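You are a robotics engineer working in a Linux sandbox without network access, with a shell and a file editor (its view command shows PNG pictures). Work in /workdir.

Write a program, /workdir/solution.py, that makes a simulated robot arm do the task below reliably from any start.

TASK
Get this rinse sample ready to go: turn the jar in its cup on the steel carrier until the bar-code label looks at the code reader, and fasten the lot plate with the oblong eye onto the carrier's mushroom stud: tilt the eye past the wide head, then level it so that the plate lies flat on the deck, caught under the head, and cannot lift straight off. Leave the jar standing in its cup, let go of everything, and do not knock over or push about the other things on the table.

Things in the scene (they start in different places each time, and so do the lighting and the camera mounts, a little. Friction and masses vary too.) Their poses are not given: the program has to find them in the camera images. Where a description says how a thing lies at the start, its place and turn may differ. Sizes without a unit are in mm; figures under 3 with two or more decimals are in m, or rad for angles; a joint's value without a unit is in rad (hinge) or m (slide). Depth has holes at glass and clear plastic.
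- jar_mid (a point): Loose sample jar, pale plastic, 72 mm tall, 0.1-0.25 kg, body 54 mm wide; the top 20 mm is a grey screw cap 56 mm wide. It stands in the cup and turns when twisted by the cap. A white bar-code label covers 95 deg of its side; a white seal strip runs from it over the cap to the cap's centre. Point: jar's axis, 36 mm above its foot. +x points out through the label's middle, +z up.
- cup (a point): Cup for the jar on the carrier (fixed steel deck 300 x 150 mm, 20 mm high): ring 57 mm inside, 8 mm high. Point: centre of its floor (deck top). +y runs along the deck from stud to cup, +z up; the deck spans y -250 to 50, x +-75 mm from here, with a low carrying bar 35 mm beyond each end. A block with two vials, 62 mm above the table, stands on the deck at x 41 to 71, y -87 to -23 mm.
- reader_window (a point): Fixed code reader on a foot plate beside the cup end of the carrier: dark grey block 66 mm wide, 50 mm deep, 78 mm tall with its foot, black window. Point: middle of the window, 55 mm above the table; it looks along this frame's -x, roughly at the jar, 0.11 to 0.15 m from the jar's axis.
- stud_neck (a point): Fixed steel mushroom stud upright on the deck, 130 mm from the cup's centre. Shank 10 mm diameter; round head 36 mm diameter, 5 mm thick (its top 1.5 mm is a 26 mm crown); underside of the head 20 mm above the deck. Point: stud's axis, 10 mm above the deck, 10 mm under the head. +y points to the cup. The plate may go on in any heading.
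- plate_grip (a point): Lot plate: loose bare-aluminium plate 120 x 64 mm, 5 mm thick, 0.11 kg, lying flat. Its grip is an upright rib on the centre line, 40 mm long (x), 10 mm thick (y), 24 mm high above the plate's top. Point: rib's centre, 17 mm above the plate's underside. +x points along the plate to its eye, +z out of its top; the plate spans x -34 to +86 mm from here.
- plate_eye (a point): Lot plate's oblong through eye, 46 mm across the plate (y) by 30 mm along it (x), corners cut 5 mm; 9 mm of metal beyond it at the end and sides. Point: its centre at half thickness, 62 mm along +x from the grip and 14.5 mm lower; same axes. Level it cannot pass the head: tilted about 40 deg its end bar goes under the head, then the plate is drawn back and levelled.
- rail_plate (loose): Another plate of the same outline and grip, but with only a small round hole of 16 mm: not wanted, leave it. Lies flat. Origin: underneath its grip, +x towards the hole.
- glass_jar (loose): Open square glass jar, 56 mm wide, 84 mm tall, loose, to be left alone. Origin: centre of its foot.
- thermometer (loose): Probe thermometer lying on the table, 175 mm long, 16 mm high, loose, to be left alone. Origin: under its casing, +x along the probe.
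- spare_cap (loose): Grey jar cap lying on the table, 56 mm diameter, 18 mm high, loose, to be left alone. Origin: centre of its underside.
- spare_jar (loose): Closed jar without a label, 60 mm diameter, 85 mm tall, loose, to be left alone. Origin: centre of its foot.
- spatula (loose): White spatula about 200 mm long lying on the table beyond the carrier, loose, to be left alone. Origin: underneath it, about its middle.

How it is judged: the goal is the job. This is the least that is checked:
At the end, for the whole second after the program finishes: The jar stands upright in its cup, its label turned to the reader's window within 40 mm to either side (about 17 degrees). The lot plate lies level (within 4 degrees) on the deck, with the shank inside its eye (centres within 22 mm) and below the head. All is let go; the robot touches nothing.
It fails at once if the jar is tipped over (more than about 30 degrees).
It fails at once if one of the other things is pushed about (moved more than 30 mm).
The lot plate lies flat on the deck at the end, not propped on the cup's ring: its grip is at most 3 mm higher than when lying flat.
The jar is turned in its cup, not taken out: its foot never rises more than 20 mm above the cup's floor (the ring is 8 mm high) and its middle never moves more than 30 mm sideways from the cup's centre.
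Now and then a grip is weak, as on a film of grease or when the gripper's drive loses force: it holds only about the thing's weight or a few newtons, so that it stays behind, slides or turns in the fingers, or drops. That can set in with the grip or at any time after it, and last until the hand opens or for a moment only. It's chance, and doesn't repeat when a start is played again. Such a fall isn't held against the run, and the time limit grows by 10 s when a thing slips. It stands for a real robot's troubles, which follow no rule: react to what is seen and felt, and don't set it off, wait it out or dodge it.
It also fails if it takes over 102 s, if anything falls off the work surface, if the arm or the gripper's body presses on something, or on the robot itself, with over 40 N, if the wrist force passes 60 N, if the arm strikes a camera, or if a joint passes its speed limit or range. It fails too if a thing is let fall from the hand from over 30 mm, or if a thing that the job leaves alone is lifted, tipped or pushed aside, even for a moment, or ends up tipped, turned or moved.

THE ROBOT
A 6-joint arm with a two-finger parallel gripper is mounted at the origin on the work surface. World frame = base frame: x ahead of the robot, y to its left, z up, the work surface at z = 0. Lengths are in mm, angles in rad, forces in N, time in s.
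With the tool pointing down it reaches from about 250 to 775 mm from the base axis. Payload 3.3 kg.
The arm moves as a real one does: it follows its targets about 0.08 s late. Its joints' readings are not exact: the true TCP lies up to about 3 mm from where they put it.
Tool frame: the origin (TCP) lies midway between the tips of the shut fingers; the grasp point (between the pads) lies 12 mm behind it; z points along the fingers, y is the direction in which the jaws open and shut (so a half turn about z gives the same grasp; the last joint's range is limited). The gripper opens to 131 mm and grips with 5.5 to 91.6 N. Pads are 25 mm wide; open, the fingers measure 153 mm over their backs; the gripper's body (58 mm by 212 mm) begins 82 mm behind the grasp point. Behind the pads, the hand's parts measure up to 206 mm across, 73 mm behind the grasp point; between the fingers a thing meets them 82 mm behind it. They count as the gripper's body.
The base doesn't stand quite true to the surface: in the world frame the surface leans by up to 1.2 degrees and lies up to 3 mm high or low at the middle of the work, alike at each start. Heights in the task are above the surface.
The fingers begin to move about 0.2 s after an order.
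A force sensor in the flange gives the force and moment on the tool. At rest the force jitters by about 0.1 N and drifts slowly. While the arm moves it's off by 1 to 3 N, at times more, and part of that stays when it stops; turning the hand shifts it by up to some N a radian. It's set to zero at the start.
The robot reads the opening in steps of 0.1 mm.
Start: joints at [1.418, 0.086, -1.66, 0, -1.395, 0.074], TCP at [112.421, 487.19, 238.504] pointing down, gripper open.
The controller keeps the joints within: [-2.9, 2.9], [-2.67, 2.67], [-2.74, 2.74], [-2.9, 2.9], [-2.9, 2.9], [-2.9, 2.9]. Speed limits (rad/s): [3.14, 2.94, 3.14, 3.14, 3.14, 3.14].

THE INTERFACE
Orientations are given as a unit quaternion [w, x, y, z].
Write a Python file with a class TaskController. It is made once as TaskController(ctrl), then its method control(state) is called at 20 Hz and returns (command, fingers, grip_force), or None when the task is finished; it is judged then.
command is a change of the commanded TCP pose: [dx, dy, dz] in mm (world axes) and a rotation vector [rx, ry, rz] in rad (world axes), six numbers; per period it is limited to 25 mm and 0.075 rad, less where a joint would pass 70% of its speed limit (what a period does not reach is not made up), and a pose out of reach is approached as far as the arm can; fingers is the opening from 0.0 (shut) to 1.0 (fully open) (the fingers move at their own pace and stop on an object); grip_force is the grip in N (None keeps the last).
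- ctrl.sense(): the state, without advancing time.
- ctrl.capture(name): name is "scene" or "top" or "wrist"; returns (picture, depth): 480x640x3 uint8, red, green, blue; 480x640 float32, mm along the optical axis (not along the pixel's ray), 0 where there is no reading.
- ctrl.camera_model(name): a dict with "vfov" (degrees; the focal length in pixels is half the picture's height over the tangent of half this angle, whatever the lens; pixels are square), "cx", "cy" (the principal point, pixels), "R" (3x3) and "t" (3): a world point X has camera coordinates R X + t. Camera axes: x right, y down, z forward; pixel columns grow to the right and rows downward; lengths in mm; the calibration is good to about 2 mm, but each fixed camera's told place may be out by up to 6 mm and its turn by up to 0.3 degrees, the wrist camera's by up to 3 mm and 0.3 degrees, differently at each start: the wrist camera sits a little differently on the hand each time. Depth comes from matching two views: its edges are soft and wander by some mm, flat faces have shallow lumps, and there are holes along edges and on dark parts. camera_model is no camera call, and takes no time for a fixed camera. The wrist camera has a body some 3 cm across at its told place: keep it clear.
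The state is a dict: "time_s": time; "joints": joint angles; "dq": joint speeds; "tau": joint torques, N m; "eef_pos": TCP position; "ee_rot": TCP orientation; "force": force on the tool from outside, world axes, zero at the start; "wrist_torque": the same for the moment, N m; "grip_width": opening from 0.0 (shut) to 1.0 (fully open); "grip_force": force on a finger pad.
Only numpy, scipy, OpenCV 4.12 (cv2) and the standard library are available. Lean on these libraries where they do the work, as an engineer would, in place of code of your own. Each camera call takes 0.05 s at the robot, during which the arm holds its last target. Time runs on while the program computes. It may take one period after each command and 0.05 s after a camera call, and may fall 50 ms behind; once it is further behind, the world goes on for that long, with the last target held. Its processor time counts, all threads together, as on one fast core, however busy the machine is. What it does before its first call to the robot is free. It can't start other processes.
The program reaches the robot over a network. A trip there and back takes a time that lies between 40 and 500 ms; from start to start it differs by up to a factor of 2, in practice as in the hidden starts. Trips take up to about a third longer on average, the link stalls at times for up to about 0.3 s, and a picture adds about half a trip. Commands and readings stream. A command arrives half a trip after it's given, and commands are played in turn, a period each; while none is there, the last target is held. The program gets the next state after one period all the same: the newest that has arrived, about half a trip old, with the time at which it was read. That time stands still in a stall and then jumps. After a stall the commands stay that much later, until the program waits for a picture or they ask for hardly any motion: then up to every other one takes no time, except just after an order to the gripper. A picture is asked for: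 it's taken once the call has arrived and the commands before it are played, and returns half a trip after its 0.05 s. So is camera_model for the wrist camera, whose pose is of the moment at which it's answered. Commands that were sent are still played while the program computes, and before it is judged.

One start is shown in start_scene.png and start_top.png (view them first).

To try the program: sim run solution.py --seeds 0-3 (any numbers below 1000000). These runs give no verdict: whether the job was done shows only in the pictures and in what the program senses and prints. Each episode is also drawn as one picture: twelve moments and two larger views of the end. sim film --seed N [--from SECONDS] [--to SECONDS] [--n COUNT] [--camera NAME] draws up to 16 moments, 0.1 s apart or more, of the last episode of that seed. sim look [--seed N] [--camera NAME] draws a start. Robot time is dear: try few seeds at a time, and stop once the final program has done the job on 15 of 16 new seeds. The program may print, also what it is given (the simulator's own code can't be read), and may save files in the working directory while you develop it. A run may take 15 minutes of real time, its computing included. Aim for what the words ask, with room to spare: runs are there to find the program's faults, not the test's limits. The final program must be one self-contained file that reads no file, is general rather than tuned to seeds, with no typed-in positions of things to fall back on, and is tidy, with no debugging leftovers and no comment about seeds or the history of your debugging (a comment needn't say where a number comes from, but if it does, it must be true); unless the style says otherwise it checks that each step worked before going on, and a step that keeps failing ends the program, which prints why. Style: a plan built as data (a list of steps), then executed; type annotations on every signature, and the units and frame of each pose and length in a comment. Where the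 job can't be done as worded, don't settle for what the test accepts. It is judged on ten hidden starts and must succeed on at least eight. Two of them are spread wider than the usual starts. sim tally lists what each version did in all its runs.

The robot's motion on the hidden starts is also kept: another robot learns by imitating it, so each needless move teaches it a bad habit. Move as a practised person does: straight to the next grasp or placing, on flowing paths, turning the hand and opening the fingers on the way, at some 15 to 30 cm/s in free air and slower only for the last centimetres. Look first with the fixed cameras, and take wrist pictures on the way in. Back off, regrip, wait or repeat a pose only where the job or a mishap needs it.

View /workdir/start_scene.png

View /workdir/start_top.png

```bash
cd /workdir; ls -la; sim --help; sim run --help; sim look --help; sim film --help; nproc; python3 -V
```

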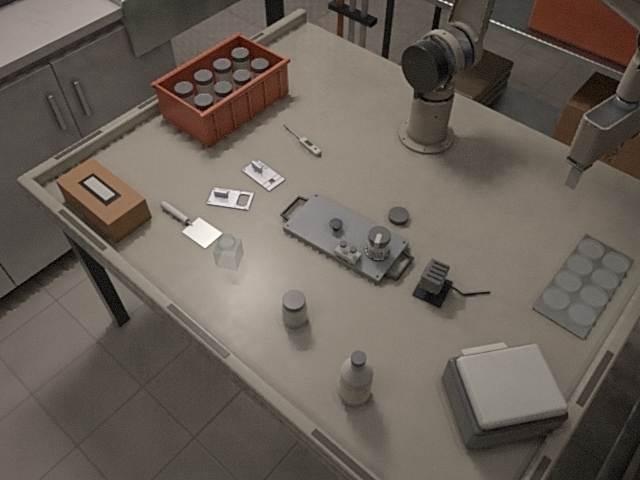

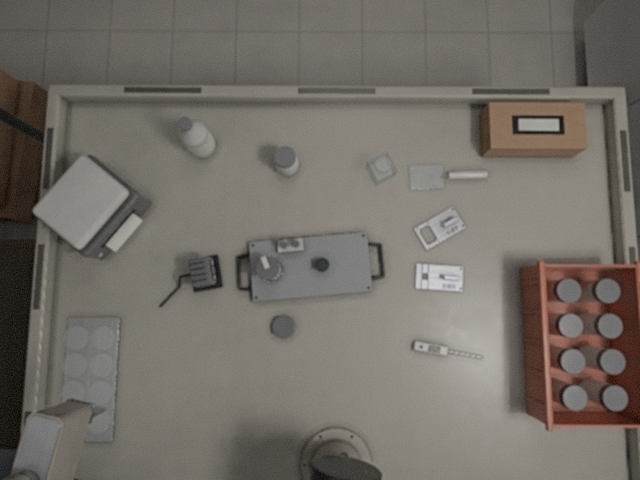

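```text
total 840
drwxr-xr-x  3 agent agent   4096 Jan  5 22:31 .
drwxr-xr-x 23 root  root    4096 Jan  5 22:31 ..
drwxr-xr-x  2 agent agent   4096 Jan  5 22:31 pics
-rw-r--r--  1 agent agent 447481 Jan  1  1970 start_scene.png
-rw-r--r--  1 agent agent 396751 Jan  1  1970 start_top.png
usage: sim [-h] {run,look,film,tally} ...

positional arguments:
  {run,look,film,tally}

options:
  -h, --help            show this help message and exit
usage: sim run [-h] [--seeds SEEDS] [--film] program

positional arguments:
  program

options:
  -h, --help     show this help message and exit
  --seeds SEEDS
  --film
usage: sim look [-h] [--seed SEED] [--camera CAMERA]

options:
  -h, --help       show this help message and exit
  --seed SEED
  --camera CAMERA
usage: sim film [-h] [--seed SEED] [--from START] [--to STOP] [--n N]
                [--camera CAMERA]

options:
  -h, --help       show this help message and exit
  --seed SEED
  --from START
  --to STOP
  --n N
  --camera CAMERA
4
Python 3.13.15
```

```bash
cd /workdir; for s in 1 2 3 4 5 6; do sim look --seed $s --camera top; done; sim look --seed 1 --camera wrist; ls -la pics; python3 -c "import matplotlib; print(1)"; python3 -c "import cv2,scipy; print(scipy.__version__)"
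```

```text
picture: /workdir/pics/look_1.png
picture: /workdir/pics/look_2.png
picture: /workdir/pics/look_3.png
picture: /workdir/pics/look_4.png
picture: /workdir/pics/look_5.png
picture: /workdir/pics/look_6.png
picture: /workdir/pics/look_7.png
total 2688
drwxr-xr-x 2 agent agent   4096 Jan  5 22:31 .
drwxr-xr-x 3 agent agent   4096 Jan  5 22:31 ..
-rw-r--r-- 1 agent agent 394281 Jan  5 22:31 look_1.png
-rw-r--r-- 1 agent agent 401473 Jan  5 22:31 look_2.png
-rw-r--r-- 1 agent agent 396183 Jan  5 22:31 look_3.png
-rw-r--r-- 1 agent agent 396596 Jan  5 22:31 look_4.png
-rw-r--r-- 1 agent agent 396721 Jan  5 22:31 look_5.png
-rw-r--r-- 1 agent agent 396658 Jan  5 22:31 look_6.png
-rw-r--r-- 1 agent agent 351886 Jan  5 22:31 look_7.png
1.16.1
Traceback (most recent call last):
  File "<string>", line 1, in <module>
    import matplotlib; print(1)
    ^^^^^^^^^^^^^^^^^
ModuleNotFoundError: No module named 'matplotlib'
```

```bash
cd /workdir; python3 -c "
import cv2,numpy as np
I=[cv2.imread(f'pics/look_{i}.png') for i in range(1,7)]
cv2.imwrite('m.png',np.vstack([np.hstack(I[:3]),np.hstack(I[3:])]))"
```

View /workdir/m.png

View /workdir/pics/look_7.png

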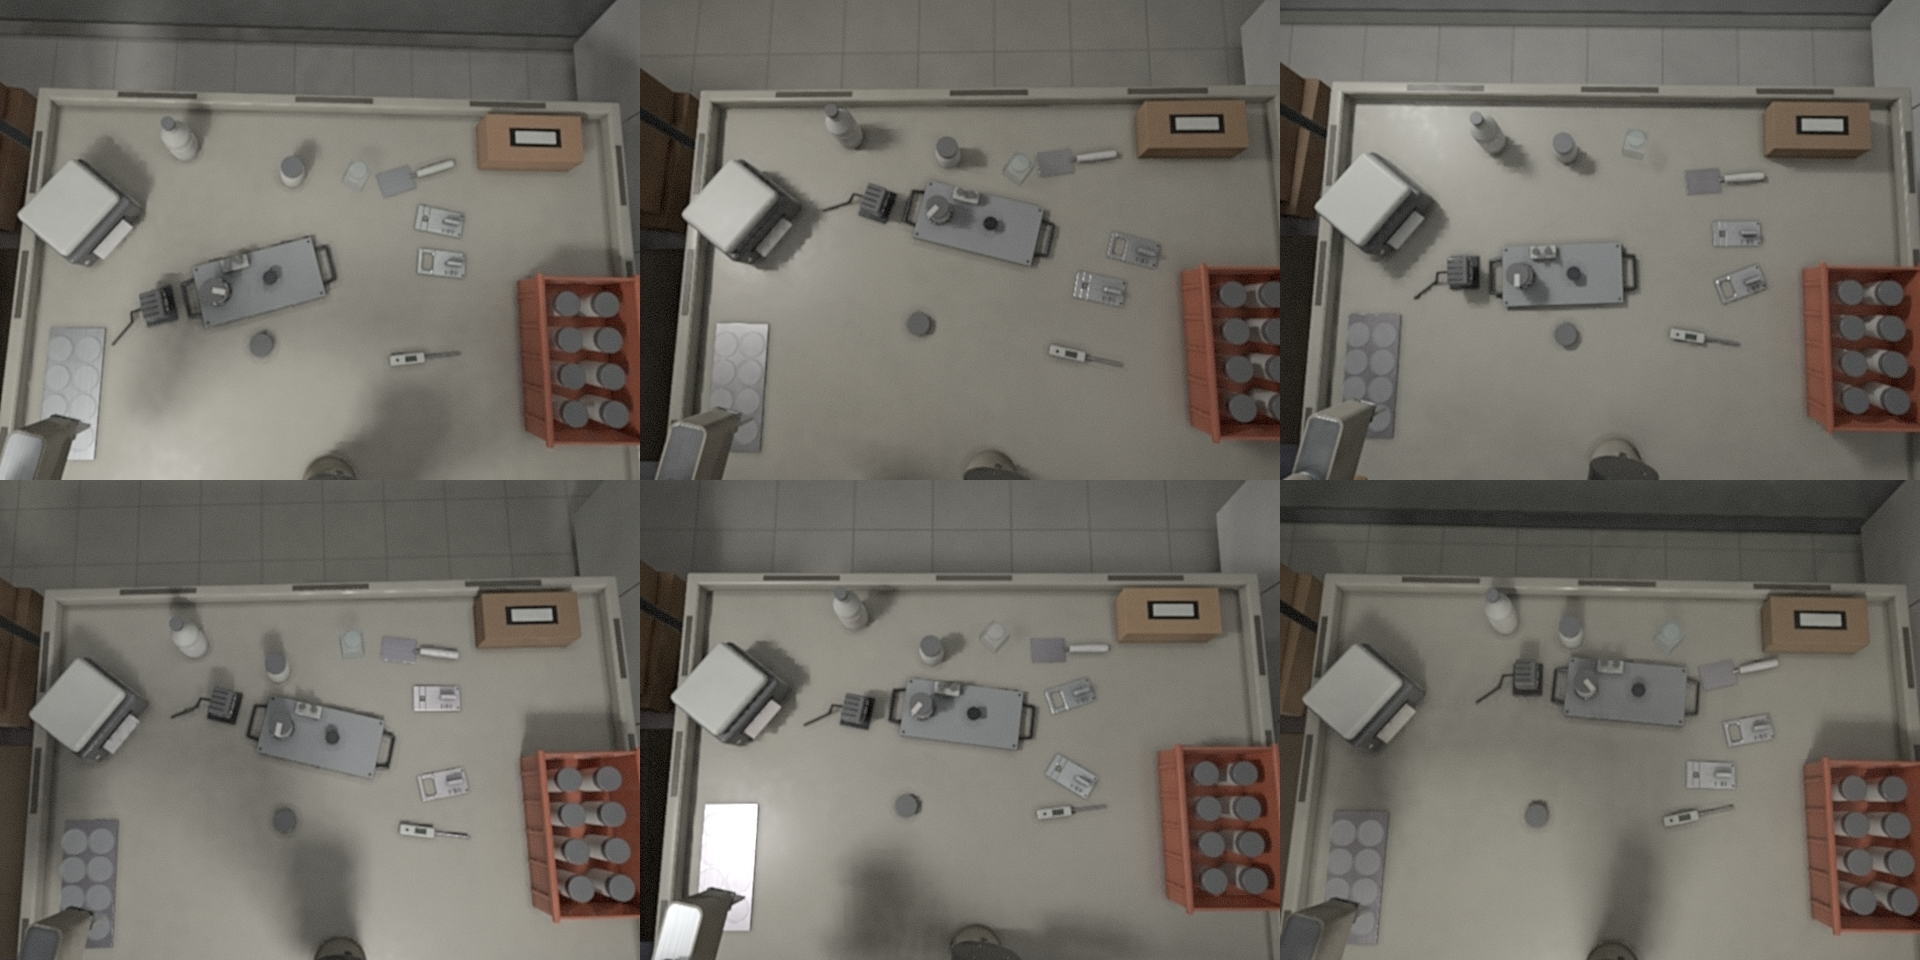

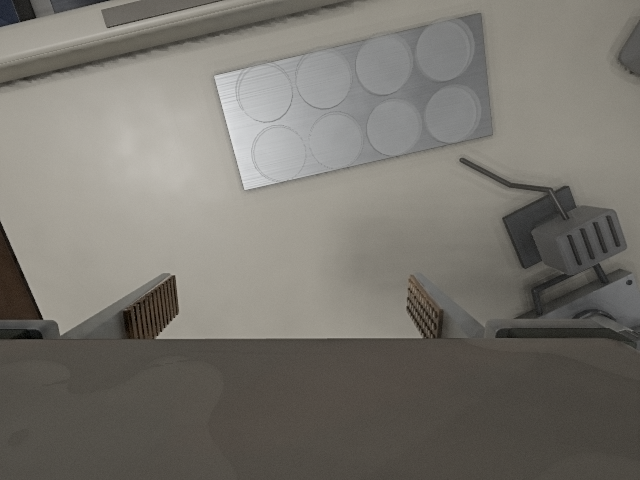

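```bash
cd /workdir; mkdir -p data; cat > probe.py <<'E'
import numpy as np, pickle, os, time
class TaskController:
    def __init__(s,c): s.c=c
    def control(s,st):
        d={'st':st}
        for n in ('top','scene','wrist'):
            d[n]=s.c.capture(n)+(s.c.camera_model(n),)
            print(n,s.c.sense()['time_s'])
        k=len(os.listdir('/workdir/data'))
        pickle.dump(d,open(f'/workdir/data/p{time.time_ns()}.pkl','wb'))
        print(st); print([d[n][2] for n in ('top','scene','wrist')])
        return None
E
time sim run probe.py --seeds 0-1; ls -la data . pics
```

```text
seed 0: ran (2.55 s)
  peaks (forces smoothed over 0.04 s; joint_speed as a share of its limit): {'wrist_N': 0.02, 'joint_speed': 0.0}
  printed:
    top 0.2417
    scene 0.5667
    wrist 1.1583
    {'time_s': 0.0, 'joints': array([ 1.41799705e+00,  8.64867132e-02, -1.66076867e+00,  1.24864334e-04,
           -1.39520450e+00,  7.39678422e-02]), 'dq': array([ 1.29749835e-03, -8.09361088e-04, -2.59732482e-03, -1.07192485e-03,
           -2.50872025e-03, -8.64385935e-05]), 'tau': array([-4.06334567e-01, -2.21607802e+01,  1.91575436e+01, -1.04111525e+00,
            3.12033472e-02,  2.83029157e-03]), 'eef_pos': array([112.34683851, 486.97811483, 238.08745501]), 'ee_rot': array([ 2.49149319e-04,  7.82575768e-01,  6.22555199e-01, -3.60174341e-04]), 'force': array([0., 0., 0.]), 'wrist_torque': array([-6.27189659e-05, -8.82475888e-04,  5.33818842e-04]), 'grip_force': 0.0, 'grip_width': 0.9998932764140877}
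    [{'vfov': 53.18689939958698, 'cx': 325.33135164368355, 'cy': 237.96272566920058, 'R': array([[ 0.01100306, -0.99992542,  0.00529911],
           [-0.98964764, -0.01164803, -0.14304503],
           [ 0.14309609, -0.00367032, -0.98970199]]), 't': array([  25.60907077,  568.28843104, 1147.59081076])}, {'vfov': 45.9726501714372, 'cx': 316.0787584693796, 'cy': 230.18284855210302, 'R': array([[-0.648749  ,  0.76086543,  0.01444107],
           [ 0.58559591,  0.51124538, -0.62905134],
           [-0.48600634, -0.3996398 , -0.77722961]]), 't': array([ 336.41495977, -304.44302729, 1776.18200752])}, {'vfov': 70.6214657535875, 'cx': 317.6421340988318, 'cy': 245.61395098264902, 'R': array([[ 0.97459673, -0.22396391, -0.00117686],
           [-0.21736144, -0.9471062 ,  0.23610136],
           [-0.05399279, -0.22984781, -0.97172772]]), 't': array([-12.20321441, 455.37293669, 544.01729744])}]
seed 1: ran (2.96 s)
  peaks (forces smoothed over 0.04 s; joint_speed as a share of its limit): {'wrist_N': 0.02, 'joint_speed': 0.0}
  printed:
    top 0.3167
    scene 0.7583
    wrist 1.5167
    {'time_s': 0.0, 'joints': array([ 1.41801200e+00,  8.65004219e-02, -1.66078953e+00,  1.09974840e-04,
           -1.39520028e+00,  7.40074081e-02]), 'dq': array([-5.93618690e-04,  5.23744533e-04, -2.19398216e-03, -4.75789011e-05,
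            2.75366817e-03,  2.29971682e-03]), 'tau': array([-4.04808673e-01, -2.21700073e+01,  1.91610262e+01, -1.04007028e+00,
            3.89789642e-02,  6.56831492e-03]), 'eef_pos': array([112.34339065, 486.97115816, 238.07166899]), 'ee_rot': array([ 2.64839669e-04,  7.82582612e-01,  6.22546586e-01, -3.66335002e-04]), 'force': array([0., 0., 0.]), 'wrist_torque': array([0.0102284 , 0.00681854, 0.00385417]), 'grip_force': 0.0, 'grip_width': 0.9998932764140877}
    [{'vfov': 53.18689939958698, 'cx': 325.33135164368355, 'cy': 237.96272566920058, 'R': array([[ 0.01467274, -0.99940576,  0.03119035],
           [-0.98886615, -0.01912362, -0.14757377],
           [ 0.14808255, -0.02867777, -0.98855913]]), 't': array([  13.77563823,  570.51717148, 1127.86534008])}, {'vfov': 45.9726501714372, 'cx': 316.0787584693796, 'cy': 230.18284855210302, 'R': array([[-0.66874655,  0.74347299, -0.00509556],
           [ 0.5863394 ,  0.52316765, -0.61846724],
           [-0.45714786, -0.41658556, -0.78579406]]), 't': array([ 369.32470458, -326.36864439, 1762.18242758])}, {'vfov': 70.6214657535875, 'cx': 317.6421340988318, 'cy': 245.61395098264902, 'R': array([[ 0.97459676, -0.22396379, -0.00117674],
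           [-0.21736138, -0.94710635,  0.23610082],
           [-0.05399254, -0.22984732, -0.97172785]]), 't': array([-12.20162466, 455.37295985, 544.01921284])}]
2 run
.:
total 3712
drwxr-xr-x  4 agent agent    4096 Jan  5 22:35 .
drwxr-xr-x 23 root  root     4096 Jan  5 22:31 ..
drwxr-xr-x  2 agent agent    4096 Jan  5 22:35 data
-rw-r--r--  1 agent agent 2929711 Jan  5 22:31 m.png
drwxr-xr-x  2 agent agent    4096 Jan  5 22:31 pics
-rw-r--r--  1 agent agent     476 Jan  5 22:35 probe.py
-rw-r--r--  1 agent agent  447481 Jan  1  1970 start_scene.png
-rw-r--r--  1 agent agent  396751 Jan  1  1970 start_top.png

data:
total 12616
drwxr-xr-x 2 agent agent    4096 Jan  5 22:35 .
drwxr-xr-x 4 agent agent    4096 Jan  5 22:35 ..
-rw-r--r-- 1 agent agent 6452905 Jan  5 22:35 p1799188528337840104.pkl
-rw-r--r-- 1 agent agent 6452905 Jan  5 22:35 p1799188528612912480.pkl

pics:
total 2688
drwxr-xr-x 2 agent agent   4096 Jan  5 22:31 .
drwxr-xr-x 4 agent agent   4096 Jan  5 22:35 ..
-rw-r--r-- 1 agent agent 394281 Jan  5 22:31 look_1.png
-rw-r--r-- 1 agent agent 401473 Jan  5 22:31 look_2.png
-rw-r--r-- 1 agent agent 396183 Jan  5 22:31 look_3.png
-rw-r--r-- 1 agent agent 396596 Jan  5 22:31 look_4.png
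-rw-r--r-- 1 agent agent 396721 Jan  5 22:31 look_5.png
-rw-r--r-- 1 agent agent 396658 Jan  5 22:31 look_6.png
-rw-r--r-- 1 agent agent 351886 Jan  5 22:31 look_7.png

real	0m2.893s
user	0m0.023s
sys	0m0.005s
```

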